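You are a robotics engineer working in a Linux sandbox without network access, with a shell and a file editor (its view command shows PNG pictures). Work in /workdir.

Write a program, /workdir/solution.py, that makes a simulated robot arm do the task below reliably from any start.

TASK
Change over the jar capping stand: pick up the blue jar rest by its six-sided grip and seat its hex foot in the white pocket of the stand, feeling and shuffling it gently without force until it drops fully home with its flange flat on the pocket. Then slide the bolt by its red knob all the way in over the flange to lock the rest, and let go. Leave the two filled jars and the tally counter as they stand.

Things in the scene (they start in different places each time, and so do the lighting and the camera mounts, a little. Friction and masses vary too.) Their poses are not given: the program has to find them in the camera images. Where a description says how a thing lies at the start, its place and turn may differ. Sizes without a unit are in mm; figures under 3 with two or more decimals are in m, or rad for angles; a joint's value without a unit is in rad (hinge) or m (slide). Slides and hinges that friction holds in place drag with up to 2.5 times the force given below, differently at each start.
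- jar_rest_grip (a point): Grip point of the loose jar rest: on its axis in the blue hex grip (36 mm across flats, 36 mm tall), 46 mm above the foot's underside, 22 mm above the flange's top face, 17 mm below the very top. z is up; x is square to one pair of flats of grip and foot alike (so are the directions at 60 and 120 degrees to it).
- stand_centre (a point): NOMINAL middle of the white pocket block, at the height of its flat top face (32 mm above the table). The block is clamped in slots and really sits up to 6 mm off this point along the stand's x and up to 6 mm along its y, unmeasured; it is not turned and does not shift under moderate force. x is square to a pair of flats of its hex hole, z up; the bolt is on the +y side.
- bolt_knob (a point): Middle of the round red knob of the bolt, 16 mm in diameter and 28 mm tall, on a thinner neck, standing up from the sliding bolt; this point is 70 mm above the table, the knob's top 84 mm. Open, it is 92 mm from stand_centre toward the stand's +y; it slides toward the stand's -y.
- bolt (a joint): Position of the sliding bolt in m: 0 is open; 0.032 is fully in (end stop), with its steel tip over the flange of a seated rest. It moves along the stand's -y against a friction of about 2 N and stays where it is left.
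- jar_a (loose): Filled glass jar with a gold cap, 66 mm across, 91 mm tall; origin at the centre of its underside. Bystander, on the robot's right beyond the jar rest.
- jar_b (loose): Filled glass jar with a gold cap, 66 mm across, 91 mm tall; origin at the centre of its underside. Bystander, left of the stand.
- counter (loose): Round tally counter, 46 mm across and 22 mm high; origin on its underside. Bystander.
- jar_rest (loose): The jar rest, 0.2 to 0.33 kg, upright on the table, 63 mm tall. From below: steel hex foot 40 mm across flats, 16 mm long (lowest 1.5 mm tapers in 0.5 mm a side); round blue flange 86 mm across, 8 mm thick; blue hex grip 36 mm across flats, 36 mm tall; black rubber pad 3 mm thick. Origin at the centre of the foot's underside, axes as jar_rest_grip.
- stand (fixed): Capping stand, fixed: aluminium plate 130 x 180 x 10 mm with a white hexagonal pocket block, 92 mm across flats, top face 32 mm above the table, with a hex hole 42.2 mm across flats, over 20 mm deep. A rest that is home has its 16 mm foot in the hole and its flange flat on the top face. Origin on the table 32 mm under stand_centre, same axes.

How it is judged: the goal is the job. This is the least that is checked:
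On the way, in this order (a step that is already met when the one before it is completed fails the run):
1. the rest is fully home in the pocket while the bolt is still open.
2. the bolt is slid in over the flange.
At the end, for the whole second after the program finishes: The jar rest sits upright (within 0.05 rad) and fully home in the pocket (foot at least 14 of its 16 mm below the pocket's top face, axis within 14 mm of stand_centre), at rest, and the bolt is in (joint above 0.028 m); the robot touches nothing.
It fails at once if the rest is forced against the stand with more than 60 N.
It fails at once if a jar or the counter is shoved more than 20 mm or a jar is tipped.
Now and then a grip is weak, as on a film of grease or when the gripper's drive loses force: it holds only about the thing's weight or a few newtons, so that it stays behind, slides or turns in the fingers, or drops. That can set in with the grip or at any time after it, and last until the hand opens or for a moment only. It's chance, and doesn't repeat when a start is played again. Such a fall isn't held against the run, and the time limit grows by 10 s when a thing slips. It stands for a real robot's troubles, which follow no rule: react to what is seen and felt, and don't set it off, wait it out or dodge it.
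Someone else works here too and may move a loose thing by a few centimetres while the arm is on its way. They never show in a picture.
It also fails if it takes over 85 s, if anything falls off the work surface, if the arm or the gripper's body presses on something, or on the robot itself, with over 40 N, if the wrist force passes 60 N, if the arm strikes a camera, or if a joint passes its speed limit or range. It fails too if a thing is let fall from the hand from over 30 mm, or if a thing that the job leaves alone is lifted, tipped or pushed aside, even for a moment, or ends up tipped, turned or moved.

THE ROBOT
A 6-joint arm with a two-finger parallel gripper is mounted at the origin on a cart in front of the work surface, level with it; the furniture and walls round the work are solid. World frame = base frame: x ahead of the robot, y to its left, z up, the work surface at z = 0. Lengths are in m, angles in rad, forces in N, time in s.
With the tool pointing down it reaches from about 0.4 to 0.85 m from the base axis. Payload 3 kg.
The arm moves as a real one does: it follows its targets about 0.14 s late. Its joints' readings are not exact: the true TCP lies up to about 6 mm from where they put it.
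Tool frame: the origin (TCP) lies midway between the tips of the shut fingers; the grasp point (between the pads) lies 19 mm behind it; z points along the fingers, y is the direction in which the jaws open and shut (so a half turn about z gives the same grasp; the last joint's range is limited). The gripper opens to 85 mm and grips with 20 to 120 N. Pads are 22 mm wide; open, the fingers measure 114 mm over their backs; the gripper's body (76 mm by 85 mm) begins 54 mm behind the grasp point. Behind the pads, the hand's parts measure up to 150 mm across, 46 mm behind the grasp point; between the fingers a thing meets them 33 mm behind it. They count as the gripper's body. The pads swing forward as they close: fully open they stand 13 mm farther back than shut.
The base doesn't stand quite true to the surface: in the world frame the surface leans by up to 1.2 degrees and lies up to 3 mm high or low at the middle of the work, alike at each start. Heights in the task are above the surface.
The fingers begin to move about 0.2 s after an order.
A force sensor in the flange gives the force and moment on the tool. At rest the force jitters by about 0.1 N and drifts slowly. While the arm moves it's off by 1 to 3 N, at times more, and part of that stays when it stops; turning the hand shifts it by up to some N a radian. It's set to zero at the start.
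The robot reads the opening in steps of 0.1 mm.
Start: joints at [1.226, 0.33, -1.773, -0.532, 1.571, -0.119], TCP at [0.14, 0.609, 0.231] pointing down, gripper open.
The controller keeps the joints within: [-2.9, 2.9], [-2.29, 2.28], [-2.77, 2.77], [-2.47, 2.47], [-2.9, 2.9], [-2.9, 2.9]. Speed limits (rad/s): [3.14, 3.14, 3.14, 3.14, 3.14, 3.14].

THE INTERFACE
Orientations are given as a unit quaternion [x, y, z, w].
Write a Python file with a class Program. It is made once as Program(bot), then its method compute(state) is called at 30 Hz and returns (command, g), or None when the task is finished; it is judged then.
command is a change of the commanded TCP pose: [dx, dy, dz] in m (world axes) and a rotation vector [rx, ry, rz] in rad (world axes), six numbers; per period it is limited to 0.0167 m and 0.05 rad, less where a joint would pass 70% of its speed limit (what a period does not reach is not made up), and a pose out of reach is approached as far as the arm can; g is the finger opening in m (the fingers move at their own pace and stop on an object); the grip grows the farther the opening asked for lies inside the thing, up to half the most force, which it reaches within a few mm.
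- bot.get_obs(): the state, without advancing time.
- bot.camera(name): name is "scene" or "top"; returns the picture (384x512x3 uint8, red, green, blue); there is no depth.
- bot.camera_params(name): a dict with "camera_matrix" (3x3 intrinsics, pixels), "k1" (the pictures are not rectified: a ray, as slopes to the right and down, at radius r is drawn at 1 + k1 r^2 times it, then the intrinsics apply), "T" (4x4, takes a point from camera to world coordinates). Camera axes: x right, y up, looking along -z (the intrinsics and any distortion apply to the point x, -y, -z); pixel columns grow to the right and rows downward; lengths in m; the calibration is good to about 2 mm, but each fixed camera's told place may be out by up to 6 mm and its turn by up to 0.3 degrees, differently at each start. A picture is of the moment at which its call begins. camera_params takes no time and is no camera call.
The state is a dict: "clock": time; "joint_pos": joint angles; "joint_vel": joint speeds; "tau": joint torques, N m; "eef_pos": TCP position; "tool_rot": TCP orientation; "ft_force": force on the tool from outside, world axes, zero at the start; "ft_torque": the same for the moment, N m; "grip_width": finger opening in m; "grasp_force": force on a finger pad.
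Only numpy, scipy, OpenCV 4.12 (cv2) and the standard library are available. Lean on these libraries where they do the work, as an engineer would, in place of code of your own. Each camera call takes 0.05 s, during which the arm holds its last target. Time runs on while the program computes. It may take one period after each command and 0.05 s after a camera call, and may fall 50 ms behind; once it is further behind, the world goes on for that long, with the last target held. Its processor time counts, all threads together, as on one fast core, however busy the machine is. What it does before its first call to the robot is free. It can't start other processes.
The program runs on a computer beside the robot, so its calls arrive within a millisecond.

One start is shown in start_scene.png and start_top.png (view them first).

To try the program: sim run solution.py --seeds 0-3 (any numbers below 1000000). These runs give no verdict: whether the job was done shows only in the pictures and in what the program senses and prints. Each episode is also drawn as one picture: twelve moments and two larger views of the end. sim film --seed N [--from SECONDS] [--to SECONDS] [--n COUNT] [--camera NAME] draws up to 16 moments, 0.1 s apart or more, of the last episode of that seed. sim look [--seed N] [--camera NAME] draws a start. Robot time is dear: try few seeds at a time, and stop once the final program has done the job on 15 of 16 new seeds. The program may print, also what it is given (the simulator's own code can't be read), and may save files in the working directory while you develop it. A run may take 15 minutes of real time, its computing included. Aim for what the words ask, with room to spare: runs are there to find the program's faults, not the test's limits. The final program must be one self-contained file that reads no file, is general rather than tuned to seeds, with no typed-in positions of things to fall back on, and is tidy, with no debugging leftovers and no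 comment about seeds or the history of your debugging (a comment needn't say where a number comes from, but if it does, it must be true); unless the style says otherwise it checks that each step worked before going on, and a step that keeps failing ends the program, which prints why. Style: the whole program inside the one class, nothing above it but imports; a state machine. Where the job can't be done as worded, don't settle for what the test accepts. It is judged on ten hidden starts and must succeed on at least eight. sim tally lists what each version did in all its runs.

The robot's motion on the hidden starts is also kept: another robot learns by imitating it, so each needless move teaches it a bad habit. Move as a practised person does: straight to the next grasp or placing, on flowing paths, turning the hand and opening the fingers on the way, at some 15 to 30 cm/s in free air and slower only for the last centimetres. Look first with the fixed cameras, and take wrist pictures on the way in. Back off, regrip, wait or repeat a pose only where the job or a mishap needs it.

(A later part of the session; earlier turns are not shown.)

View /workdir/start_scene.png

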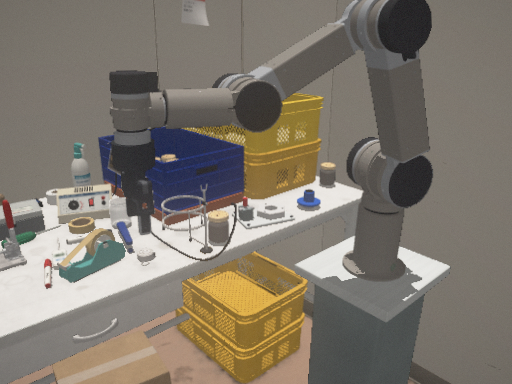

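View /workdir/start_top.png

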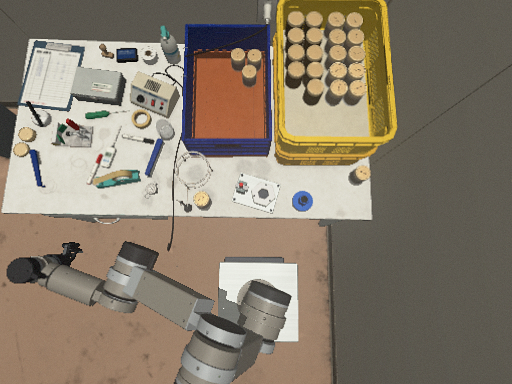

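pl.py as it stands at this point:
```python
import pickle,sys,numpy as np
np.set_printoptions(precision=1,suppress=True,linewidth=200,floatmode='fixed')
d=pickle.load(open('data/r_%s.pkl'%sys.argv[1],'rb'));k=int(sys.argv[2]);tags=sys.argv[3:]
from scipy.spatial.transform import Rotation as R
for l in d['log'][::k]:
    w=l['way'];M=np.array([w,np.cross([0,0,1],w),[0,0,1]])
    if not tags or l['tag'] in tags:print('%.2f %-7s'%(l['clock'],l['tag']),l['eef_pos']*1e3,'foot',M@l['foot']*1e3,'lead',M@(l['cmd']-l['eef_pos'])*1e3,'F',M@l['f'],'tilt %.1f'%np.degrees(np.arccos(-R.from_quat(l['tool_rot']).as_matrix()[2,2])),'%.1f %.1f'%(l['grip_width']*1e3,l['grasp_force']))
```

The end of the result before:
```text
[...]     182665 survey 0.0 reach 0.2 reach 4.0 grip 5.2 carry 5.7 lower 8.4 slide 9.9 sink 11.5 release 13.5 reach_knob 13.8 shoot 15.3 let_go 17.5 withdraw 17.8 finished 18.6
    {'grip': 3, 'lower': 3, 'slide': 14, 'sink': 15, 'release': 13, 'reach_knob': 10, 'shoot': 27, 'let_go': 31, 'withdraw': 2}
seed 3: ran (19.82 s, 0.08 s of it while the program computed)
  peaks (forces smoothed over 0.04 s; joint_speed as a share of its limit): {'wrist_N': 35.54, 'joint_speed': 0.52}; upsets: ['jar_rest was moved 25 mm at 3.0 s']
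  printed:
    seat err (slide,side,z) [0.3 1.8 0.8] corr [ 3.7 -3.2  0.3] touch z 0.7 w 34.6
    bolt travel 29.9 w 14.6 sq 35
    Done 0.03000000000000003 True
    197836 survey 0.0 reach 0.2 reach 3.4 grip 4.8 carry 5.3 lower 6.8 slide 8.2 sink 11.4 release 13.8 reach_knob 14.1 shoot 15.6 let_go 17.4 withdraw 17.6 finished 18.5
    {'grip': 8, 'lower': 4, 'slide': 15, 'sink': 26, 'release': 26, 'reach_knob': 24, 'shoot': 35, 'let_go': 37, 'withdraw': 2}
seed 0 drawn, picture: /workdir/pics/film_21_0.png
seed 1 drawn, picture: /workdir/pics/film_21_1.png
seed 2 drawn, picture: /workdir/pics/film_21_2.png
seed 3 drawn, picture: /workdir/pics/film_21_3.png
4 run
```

```bash
cd /workdir; python3 pl.py 197836 3 lower slide sink release shoot let_go | cut -c1-170; python3 pl.py 195953 4 slide sink| cut -c1-170
```

View /workdir/pics/film_21_3.png

```text
6.83 lower   [429.3  22.6  94.2] foot [-13.8  -0.8  23.9] lead [ 2.9 -0.5 -2.8] F [-0.1  0.3 -0.2] tilt 6.7 34.6 60.2
6.93 lower   [428.7  25.1  93.2] foot [-11.5  -1.6  22.8] lead [ 2.1  0.9 -5.8] F [-0.5  0.2  0.2] tilt 6.9 34.6 60.2
7.03 lower   [427.8  26.3  90.4] foot [-10.1  -1.5  20.1] lead [ 2.0  1.1 -7.4] F [-0.6  0.3  0.5] tilt 6.9 34.6 60.2
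7.13 lower   [426.7  27.1  86.4] foot [-8.8 -1.1 16.1] lead [ 1.4  0.9 -7.5] F [-0.1 -0.2 -0.6] tilt 7.0 34.6 60.2
7.23 lower   [425.8  27.8  82.2] foot [-7.8 -0.7 11.9] lead [ 0.6  0.6 -5.0] F [-0.0 -0.5 -0.1] tilt 7.0 34.6 60.2
7.33 lower   [425.3  28.1  79.1] foot [-7.2 -0.4  8.8] lead [ 0.2  0.4 -3.4] F [ 0.5  0.6 -0.1] tilt 7.0 34.6 60.2
7.43 lower   [425.2  28.2  77.2] foot [-7.0 -0.4  6.9] lead [ 0.0  0.3 -3.1] F [ 0.1  0.0 -0.1] tilt 7.0 34.6 60.2
7.53 lower   [425.1  28.3  75.7] foot [-7.0 -0.4  5.4] lead [-0.0  0.3 -2.6] F [-0.5 -0.4  0.1] tilt 7.0 34.6 60.2
7.63 lower   [425.1  28.3  74.4] foot [-7.0 -0.4  4.1] lead [-0.0  0.3 -1.9] F [-0.1  0.0  0.3] tilt 7.0 34.6 60.2
7.73 lower   [425.1  28.3  73.5] foot [-6.9 -0.3  3.2] lead [-0.1  0.3 -1.6] F [-0.0 -0.1  0.6] tilt 7.0 34.6 60.2
7.83 lower   [425.1  28.3  72.9] foot [-7.0 -0.3  2.6] lead [-0.1  0.3 -1.6] F [0.0 0.0 0.2] tilt 7.0 34.6 60.2
7.93 lower   [425.1  28.3  72.3] foot [-7.0 -0.4  2.0] lead [-0.0  0.3 -1.6] F [0.2 0.0 0.5] tilt 7.0 34.6 60.2
8.03 lower   [425.1  28.3  71.7] foot [-7.0 -0.4  1.4] lead [-0.0  0.3 -1.6] F [0.3 0.1 0.4] tilt 7.0 34.6 60.2
8.13 lower   [425.1  28.3  71.1] foot [-7.0 -0.4  0.8] lead [-0.0  0.3 -1.6] F [0.3 0.4 1.5] tilt 7.0 34.6 60.3
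8.23 slide   [425.3  28.3  70.9] foot [-7.2 -0.6  0.5] lead [ 0.7  0.5 -1.3] F [1.9 1.8 7.8] tilt 7.1 34.6 61.2
8.33 slide   [425.5  28.3  70.8] foot [-7.3 -0.8  0.5] lead [ 1.7  0.8 -0.9] F [ 2.1  2.5 10.5] tilt 7.1 34.6 61.4
8.43 slide   [425.2  28.5  70.8] foot [-7.0 -0.5  0.5] lead [ 2.1  0.7 -0.6] F [-1.9  0.9  9.8] tilt 7.2 34.6 61.2
8.53 slide   [424.5  29.1  70.5] foot [-6.0 -0.3  0.2] lead [1.9 0.6 0.0] F [-1.1  0.3  9.7] tilt 7.1 34.6 61.1
8.63 slide   [424.0  29.7  70.3] foot [-5.2 -0.2  0.0] lead [1.8 0.4 0.6] F [-1.3 -1.0 11.0] tilt 7.1 34.6 61.5
8.73 slide   [423.5  30.2  70.1] foot [-4.5 -0.0 -0.2] lead [1.7 0.3 1.3] F [-1.8  0.2 13.9] tilt 7.1 34.6 61.8
8.83 slide   [423.1  30.7  70.2] foot [-3.9  0.0 -0.1] lead [1.8 0.2 1.7] F [-1.3  0.2 11.7] tilt 7.1 34.6 61.3
8.93 slide   [422.5  31.4  70.7] foot [-3.0  0.1  0.4] lead [1.8 0.2 1.1] F [-0.1 -0.0  2.3] tilt 7.1 34.6 60.3
9.03 slide   [421.8  32.2  71.1] foot [-1.9  0.3  0.7] lead [ 1.6 -0.0  0.3] F [-0.0 -0.4 -0.4] tilt 7.0 34.6 60.1
9.13 slide   [421.3  33.0  71.3] foot [-1.0  0.3  0.9] lead [ 1.6  0.0 -0.4] F [ 0.0 -0.2 -0.1] tilt 7.0 34.6 60.1
9.23 slide   [420.6  33.8  70.9] foot [0.1 0.5 0.6] lead [ 1.4 -0.1 -0.6] F [ 0.1  0.4 -0.1] tilt 7.0 34.6 60.1
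9.33 slide   [419.9  34.6  70.6] foot [1.2 0.6 0.3] lead [ 1.2 -0.3 -0.8] F [0.3 0.5 0.1] tilt 7.0 34.6 60.1
9.43 slide   [419.9  35.1  71.1] foot [1.6 0.3 0.8] lead [ 1.1  0.0 -1.7] F [-5.2  1.2 -0.8] tilt 7.0 34.6 60.1
9.53 slide   [420.2  35.6  71.9] foot [ 1.7 -0.4  1.6] lead [ 1.1  0.6 -3.0] F [-5.1  2.2  0.3] tilt 7.1 34.6 60.1
9.63 slide   [420.2  35.6  71.7] foot [ 1.7 -0.4  1.4] lead [ 1.2  0.8 -3.1] F [-5.0  2.5  2.7] tilt 7.2 34.6 60.4
9.73 slide   [420.1  35.5  71.4] foot [ 1.7 -0.3  1.1] lead [ 1.3  0.8 -3.1] F [-6.0  2.5  3.1] tilt 7.3 34.6 60.4
9.83 slide   [420.0  35.5  71.2] foot [ 1.7 -0.2  0.9] lead [ 1.2  0.8 -3.1] F [-6.7  2.1  3.2] tilt 7.3 34.6 60.5
9.93 slide   [420.0  35.5  71.0] foot [ 1.6 -0.1  0.7] lead [ 1.0  0.9 -3.1] F [-7.1  2.2  3.6] tilt 7.3 34.6 60.5
10.03 slide   [419.9  35.4  70.8] foot [ 1.6 -0.1  0.5] lead [ 0.9  1.0 -3.1] F [-7.1  1.9  3.5] tilt 7.3 34.6 60.5
10.13 slide   [419.9  35.4  70.6] foot [ 1.6 -0.0  0.3] lead [ 0.7  1.0 -3.1] F [-7.3  1.8  3.8] tilt 7.3 34.6 60.5
10.23 slide   [419.9  35.4  70.4] foot [ 1.6 -0.0  0.1] lead [ 0.5  1.1 -3.1] F [-7.7  2.3  3.8] tilt 7.3 34.6 60.5
10.33 slide   [419.9  35.4  70.2] foot [ 1.6 -0.0 -0.1] lead [ 0.2  1.3 -3.1] F [-7.8  2.4  3.7] tilt 7.3 34.6 60.5
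10.43 slide   [419.9  35.4  70.0] foot [ 1.6 -0.0 -0.3] lead [ 0.0  1.5 -3.1] F [-7.5  2.7  3.5] tilt 7.3 34.6 60.5
10.53 slide   [419.9  35.3  69.8] foot [ 1.6 -0.0 -0.5] lead [-0.2  1.6 -3.1] F [-7.6  2.7  4.1] tilt 7.3 34.6 60.5
10.63 slide   [419.9  35.3  69.7] foot [ 1.6  0.0 -0.6] lead [-0.5  1.8 -3.2] F [-7.7  2.6  3.8] tilt 7.3 34.6 60.6
10.73 slide   [419.9  35.3  69.5] foot [ 1.5  0.0 -0.8] lead [-0.8  1.9 -3.2] F [-8.5  2.3  3.6] tilt 7.4 34.6 60.5
10.83 slide   [419.9  35.3  69.3] foot [ 1.5  0.0 -1.0] lead [-1.2  2.1 -3.2] F [-8.4  2.5  3.9] tilt 7.4 34.6 60.5
10.93 slide   [419.9  35.3  69.1] foot [ 1.5  0.0 -1.1] lead [-1.6  2.3 -3.2] F [-8.7  2.6  4.0] tilt 7.4 34.6 60.5
11.03 slide   [419.9  35.3  69.0] foot [ 1.5  0.0 -1.3] lead [-1.9  2.5 -3.2] F [-8.8  2.6  4.0] tilt 7.4 34.6 60.5
11.13 slide   [419.9  35.3  68.8] foot [ 1.5  0.0 -1.5] lead [-2.3  2.6 -3.2] F [-9.0  2.6  4.1] tilt 7.4 34.6 60.6
11.23 slide   [419.9  35.1  68.6] foot [ 1.3  0.1 -1.7] lead [-2.6  2.7 -3.1] F [-7.7  2.4  3.7] tilt 7.4 34.6 60.5
11.33 slide   [419.8  34.8  68.2] foot [ 1.1  0.4 -2.1] lead [-2.2  2.5 -3.1] F [-3.4  0.3  1.1] tilt 7.3 34.6 60.4
11.43 slide   [419.7  34.1  67.4] foot [ 0.7  1.0 -2.9] lead [-0.8  2.0 -2.8] F [ 0.5  0.2 -0.2] tilt 7.3 34.6 60.4
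11.53 sink    [419.0  33.5  66.3] foot [ 0.6  1.8 -4.0] lead [-1.1  1.1 -2.7] F [ 0.1 -1.0  0.1] tilt 7.2 34.6 60.4
11.63 sink    [419.0  33.2  65.8] foot [ 0.5  1.9 -4.6] lead [-1.3  0.9 -3.0] F [-0.3 -2.3  0.7] tilt 7.0 34.6 60.4
11.73 sink    [418.2  32.5  64.2] foot [ 0.8  3.0 -6.2] lead [-1.8 -0.6 -2.2] F [-5.8 -9.4  3.1] tilt 6.4 34.6 60.8
11.83 sink    [418.2  32.1  62.4] foot [ 0.9  3.3 -8.0] lead [-2.6 -1.7 -0.5] F [-10.5 -17.7   6.5] tilt 5.8 34.6 61.0
11.93 sink    [418.7  31.8  61.2] foot [ 0.8  3.1 -9.2] lead [-3.1 -2.3  0.4] F [ -9.2 -17.3   5.5] tilt 5.0 34.6 60.9
12.03 sink    [419.3  31.5  60.3] foot [  0.8   2.8 -10.2] lead [-3.5 -2.9  0.9] F [ -6.5 -13.3   4.0] tilt 4.2 34.6 60.8
12.13 sink    [419.9  31.2  59.5] foot [  0.7   2.6 -11.1] lead [-3.9 -3.5  1.2] F [-4.4 -9.5  2.8] tilt 3.4 34.6 60.7
12.23 sink    [420.5  30.8  58.4] foot [  0.6   2.3 -12.1] lead [-4.2 -3.9  1.8] F [-2.5 -5.3  1.8] tilt 2.6 34.6 60.6
12.33 sink    [421.1  30.4  57.4] foot [  0.5   2.1 -13.1] lead [-4.2 -3.8  2.3] F [-0.4 -1.5  0.5] tilt 1.9 34.6 60.5
12.43 sink    [422.8  29.8  57.6] foot [ -0.4   1.0 -13.0] lead [-3.3 -2.7  1.5] F [0.6 0.4 0.1] tilt 1.2 34.6 60.5
12.53 sink    [424.1  29.6  57.8] foot [ -0.8   0.0 -12.8] lead [-2.2 -1.4  0.8] F [6.2 4.9 2.0] tilt 0.4 34.6 61.0
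12.63 sink    [424.2  29.4  57.5] foot [ -0.8  -0.0 -13.1] lead [-1.2 -0.7  0.7] F [7.1 5.9 2.4] tilt 0.2 34.6 61.0
12.73 sink    [424.2  29.3  57.5] foot [ -0.8  -0.0 -13.2] lead [-0.5 -0.0  0.3] F [6.5 6.1 2.3] tilt 0.2 34.6 61.0
12.83 sink    [424.2  29.3  57.4] foot [ -0.8  -0.0 -13.2] lead [ 0.1  0.7 -0.1] F [6.4 6.3 2.2] tilt 0.2 34.6 61.0
12.93 sink    [424.2  29.3  57.5] foot [ -0.8  -0.0 -13.1] lead [ 0.7  1.5 -0.6] F [6.5 6.3 2.2] tilt 0.2 34.6 61.0
13.03 sink    [424.3  29.4  57.9] foot [ -0.7  -0.2 -12.7] lead [ 1.3  2.5 -1.6] F [ 6.5  7.5 -2.8] tilt 0.1 34.6 60.6
13.13 sink    [424.1  29.5  58.6] foot [ -0.7  -0.2 -12.0] lead [ 1.7  3.1 -2.9] F [ 4.5  6.4 -2.1] tilt 0.1 34.6 60.6
13.23 sink    [423.8  29.5  58.7] foot [ -0.6  -0.0 -11.9] lead [ 1.9  3.4 -3.6] F [ 1.7  4.5 -0.8] tilt 0.2 34.6 60.8
13.33 sink    [423.2  29.6  58.3] foot [ -0.2   0.4 -12.3] lead [ 1.5  3.1 -3.8] F [ 0.8  0.7 -0.3] tilt 0.3 34.6 60.8
13.43 sink    [421.9  29.4  56.9] foot [  0.4   1.6 -13.7] lead [ 1.0  1.9 -3.1] F [ 0.1 -0.0 -0.1] tilt 0.3 34.6 60.8
13.53 sink    [421.3  29.2  55.9] foot [  0.6   2.2 -14.7] lead [ 0.8  1.3 -2.6] F [-0.6 -2.4  1.0] tilt 0.2 34.6 61.0
13.63 sink    [421.5  29.2  55.4] foot [  0.5   2.1 -15.2] lead [ 0.9  1.1 -2.3] F [ 1.0 -4.1  9.1] tilt 0.3 34.6 62.2
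13.73 sink    [421.7  29.3  55.4] foot [  0.3   1.8 -15.2] lead [ 1.4  1.4 -1.6] F [ 5.8  2.0 24.2] tilt 0.3 34.6 63.8
13.88 release [421.7  29.3  55.4] foot [  0.3   1.8 -15.2] lead [ 1.6  1.5 -1.4] F [ 6.5  3.0 25.2] tilt 0.3 34.6 63.8
13.98 release [421.7  29.3  55.4] foot [  0.3   1.8 -15.2] lead [ 1.6  1.5 -1.4] F [ 6.5  3.0 25.2] tilt 0.3 34.6 63.8
14.08 release [421.1  29.3  55.0] foot [  0.8   2.3 -15.6] lead [ 1.2  1.0 -1.1] F [1.2 0.2 2.6] tilt 0.3 42.9 0.0
15.68 shoot   [421.6 118.8  67.9] foot [ 75.5 -47.4  -2.7] lead [ 1.1  0.3 -2.5] F [-0.1 -0.6  0.4] tilt 0.1 50.0 0.0
15.78 shoot   [421.6 119.4  66.7] foot [ 76.0 -47.7  -3.9] lead [ 0.5  0.7 -1.3] F [-0.6 -0.5  0.2] tilt 0.1 50.0 0.0
15.88 shoot   [421.6 119.7  66.4] foot [ 76.3 -47.9  -4.2] lead [-1.0  1.6 -1.0] F [-0.8 -0.5  0.6] tilt 0.1 41.7 0.0
15.98 shoot   [420.8 119.7  66.0] foot [ 76.7 -47.2  -4.6] lead [-4.1  2.5 -0.6] F [-0.8  0.0  0.7] tilt 0.1 26.7 0.0
16.08 shoot   [420.6 119.6  66.1] foot [ 76.7 -47.0  -4.5] lead [-7.2  4.1 -0.7] F [ 2.5 -1.6  3.8] tilt 0.1 14.7 29.8
16.18 shoot   [420.8 117.1  66.1] foot [ 74.5 -45.8  -4.5] lead [-8.0  4.6 -0.7] F [ 2.5 -0.4  8.2] tilt 0.1 14.6 32.2
16.28 shoot   [421.0 113.8  66.0] foot [ 71.6 -44.2  -4.6] lead [-8.1  4.9 -0.6] F [ 4.3  1.9 14.4] tilt 0.1 14.6 32.8
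16.38 shoot   [421.2 110.4  66.0] foot [ 68.6 -42.5  -4.6] lead [-7.8  5.4 -0.6] F [ 5.1  3.5 18.6] tilt 0.2 14.7 33.3
16.48 shoot   [421.4 106.9  65.9] foot [ 65.6 -40.7  -4.7] lead [-7.3  5.5 -0.5] F [ 4.4  1.6 20.7] tilt 0.2 14.7 33.4
16.58 shoot   [421.5 103.5  66.0] foot [ 62.7 -38.9  -4.6] lead [-6.5  5.0 -0.6] F [ 2.4 -2.3 19.9] tilt 0.2 14.7 33.4
16.68 shoot   [421.7 100.6  66.0] foot [ 60.2 -37.5  -4.6] lead [-5.5  4.3 -0.6] F [ 1.3 -3.4 21.2] tilt 0.2 14.7 33.5
16.78 shoot   [421.8  98.5  65.9] foot [ 58.4 -36.4  -4.7] lead [-4.7  3.7 -0.5] F [ 1.6 -2.0 23.7] tilt 0.2 14.7 33.7
16.88 shoot   [421.9  96.9  65.9] foot [ 57.0 -35.7  -4.7] lead [-4.4  3.6 -0.5] F [ 3.2 -0.2 26.6] tilt 0.2 14.7 34.1
16.98 shoot   [422.0  95.6  65.9] foot [ 55.9 -35.1  -4.8] lead [-4.2  3.7 -0.4] F [ 4.3  0.8 29.5] tilt 0.2 14.7 34.3
17.08 shoot   [422.1  94.4  65.8] foot [ 54.8 -34.4  -4.8] lead [-4.1  3.8 -0.4] F [ 3.8  0.0 30.7] tilt 0.2 14.7 34.3
17.18 shoot   [422.1  93.2  65.8] foot [ 53.8 -33.8  -4.8] lead [-4.1  3.8 -0.4] F [ 2.9 -1.5 30.4] tilt 0.2 14.7 34.4
17.28 shoot   [422.2  92.0  65.8] foot [ 52.7 -33.2  -4.8] lead [-4.1  3.8 -0.4] F [ 2.5 -1.5 30.8] tilt 0.2 14.7 34.4
17.38 let_go  [422.2  91.7  65.9] foot [ 52.5 -33.1  -4.7] lead [ 1.5 -1.4  0.2] F [14.7 -8.2 32.7] tilt 0.3 14.6 34.8
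17.48 let_go  [422.2  91.9  65.9] foot [ 52.7 -33.2  -4.7] lead [ 1.2 -1.3  0.2] F [ 5.7 -4.7 30.5] tilt 0.3 14.7 34.3
17.58 let_go  [421.5  92.1  65.4] foot [ 53.3 -32.6  -5.2] lead [ 0.7 -1.7  0.7] F [-1.3 -1.5 12.6] tilt 0.1 18.2 0.0
8.13 slide   [450.9  22.3  70.1] foot [-7.4 -0.3 -0.9] lead [ 0.6  0.3 -1.5] F [1.6 0.8 6.7] tilt 7.1 34.7 61.1
8.27 slide   [451.2  22.3  70.0] foot [-7.6 -0.5 -1.0] lead [ 2.0  0.5 -0.9] F [ 2.8  1.4 10.3] tilt 7.2 34.7 61.5
8.40 slide   [451.2  22.3  70.1] foot [-7.7 -0.6 -0.9] lead [ 3.3  0.6 -0.7] F [2.0 1.5 8.5] tilt 7.2 34.7 61.3
8.53 slide   [451.3  22.3  70.1] foot [-7.7 -0.6 -0.9] lead [ 4.5  0.6 -0.5] F [1.8 1.4 7.4] tilt 7.2 34.7 61.2
8.67 slide   [450.2  22.4  69.9] foot [-6.9  0.0 -1.1] lead [ 4.8 -0.0 -0.1] F [-1.1 -1.5 10.5] tilt 7.2 34.7 61.5
8.80 slide   [449.3  22.5  69.8] foot [-6.1  0.6 -1.2] lead [ 4.9 -0.7  0.7] F [-1.9 -2.4 11.9] tilt 7.1 34.7 61.5
8.93 slide   [448.0  23.7  70.2] foot [-4.3  0.6 -0.8] lead [ 4.1 -0.7  0.3] F [-0.3  0.3  1.5] tilt 7.1 34.7 60.3
9.07 slide   [446.5  25.6  70.4] foot [-1.9  0.2 -0.6] lead [ 2.9 -0.4 -0.6] F [-0.5  0.0 -0.4] tilt 7.0 34.7 60.2
9.20 slide   [444.8  27.2  69.6] foot [ 0.6  0.2 -1.4] lead [ 1.6 -0.3 -0.5] F [-2.0  0.0  0.6] tilt 6.9 34.7 60.3
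9.33 slide   [444.8  27.7  70.6] foot [ 0.8 -0.2 -0.4] lead [ 1.7  0.1 -2.2] F [-3.9  0.1 -0.5] tilt 7.1 34.7 60.2
9.47 slide   [445.0  28.3  71.5] foot [ 0.9 -0.9  0.5] lead [ 1.7  0.7 -3.7] F [-4.3  0.8 -0.4] tilt 7.3 34.7 60.2
9.60 slide   [444.9  28.5  70.9] foot [ 1.0 -1.0 -0.0] lead [ 1.5  0.8 -3.6] F [-7.5  0.7  2.7] tilt 7.3 34.7 60.6
9.73 slide   [444.9  28.4  70.4] foot [ 1.0 -0.9 -0.6] lead [ 1.2  0.7 -3.4] F [-8.2  0.3  3.3] tilt 7.4 34.7 60.6
9.87 slide   [444.9  28.3  70.0] foot [ 1.0 -0.8 -1.0] lead [ 0.7  0.6 -3.3] F [-9.3  0.4  3.6] tilt 7.4 34.7 60.6
10.00 slide   [444.8  28.3  69.6] foot [ 1.0 -0.7 -1.4] lead [-0.2  0.5 -3.1] F [-11.1  -0.1   3.8] tilt 7.3 34.7 60.7
10.13 slide   [444.6  28.2  69.2] foot [ 1.1 -0.4 -1.8] lead [-1.5  0.3 -2.8] F [-14.0  -1.2   5.1] tilt 7.3 34.7 60.8
10.27 slide   [444.4  28.0  68.8] foot [ 1.1 -0.2 -2.2] lead [-2.7 -0.0 -2.5] F [-17.1  -2.0   5.9] tilt 7.3 34.7 60.9
10.40 slide   [444.7  28.0  68.7] foot [ 0.9 -0.4 -2.3] lead [-3.7  0.0 -2.5] F [-12.6  -0.2   3.9] tilt 7.3 34.7 60.8
10.53 slide   [445.1  28.0  68.6] foot [ 0.5 -0.7 -2.4] lead [-3.8  0.4 -2.7] F [-5.8  1.0  1.6] tilt 7.3 34.7 60.7
10.67 slide   [445.7  28.0  68.0] foot [ 0.2 -1.1 -3.0] lead [-2.8  0.8 -2.7] F [-1.2  0.9  0.5] tilt 7.3 34.7 60.8
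10.80 slide   [446.2  27.6  66.7] foot [-0.4 -1.1 -4.3] lead [-1.0  0.8 -2.0] F [-0.4  0.3  0.1] tilt 7.2 34.7 60.8
10.93 sink    [445.6  27.3  65.0] foot [-0.1 -0.4 -6.0] lead [-1.4  0.1 -1.4] F [-1.1 -0.5  0.1] tilt 7.0 34.7 60.8
11.07 sink    [445.9  26.8  62.9] foot [-0.1 -0.2 -8.2] lead [-1.5 -0.0 -0.6] F [-1.2 -0.4  0.7] tilt 6.4 34.7 60.9
11.20 sink    [446.0  26.0  60.9] foot [ -0.2   0.3 -10.2] lead [-1.8 -0.5  0.3] F [-2.9  0.4  1.0] tilt 5.5 34.7 60.9
11.33 sink    [446.9  25.8  60.4] foot [ -0.4  -0.1 -10.8] lead [-1.7 -0.1 -0.5] F [-0.2  0.1 -0.3] tilt 4.6 34.7 60.8
11.47 sink    [447.8  25.2  60.0] foot [ -0.8  -0.4 -11.3] lead [-1.3  0.1 -1.4] F [-0.4  0.2 -0.5] tilt 3.6 34.7 60.8
11.60 sink    [448.6  24.7  59.1] foot [ -1.1  -0.5 -12.1] lead [-1.0  0.2 -1.8] F [ 0.0 -0.1 -0.7] tilt 2.7 34.7 60.8
11.73 sink    [449.2  24.2  58.0] foot [ -1.2  -0.5 -13.3] lead [-0.9  0.2 -1.8] F [-0.2  0.3 -1.1] tilt 1.7 34.7 60.8
11.87 sink    [449.7  23.7  57.0] foot [ -1.3  -0.6 -14.3] lead [-0.5  0.3 -1.5] F [-0.4  0.6 -0.3] tilt 0.7 34.7 60.8
12.00 sink    [450.1  23.4  56.2] foot [ -1.3  -0.6 -15.1] lead [-0.1  0.3 -1.6] F [-0.7  0.2 -0.5] tilt 0.1 34.7 60.8
12.13 sink    [450.3  23.4  56.1] foot [ -1.4  -0.8 -15.2] lead [ 0.1  0.4 -2.3] F [ 1.5  1.0 -0.8] tilt 0.1 34.7 60.8
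12.27 sink    [450.3  23.4  56.1] foot [ -1.4  -0.8 -15.2] lead [ 0.2  0.6 -3.1] F [ 2.0  1.2 -0.9] tilt 0.1 34.7 60.8
12.40 sink    [449.9  23.5  54.7] foot [ -1.0  -0.5 -16.6] lead [-0.1  0.4 -2.3] F [0.4 1.4 5.0] tilt 0.1 34.7 61.9
12.53 sink    [450.5  23.6  54.5] foot [ -1.5  -1.1 -16.8] lead [ 1.0  1.5 -1.5] F [10.3  8.6 27.4] tilt 0.2 34.7 64.4
```

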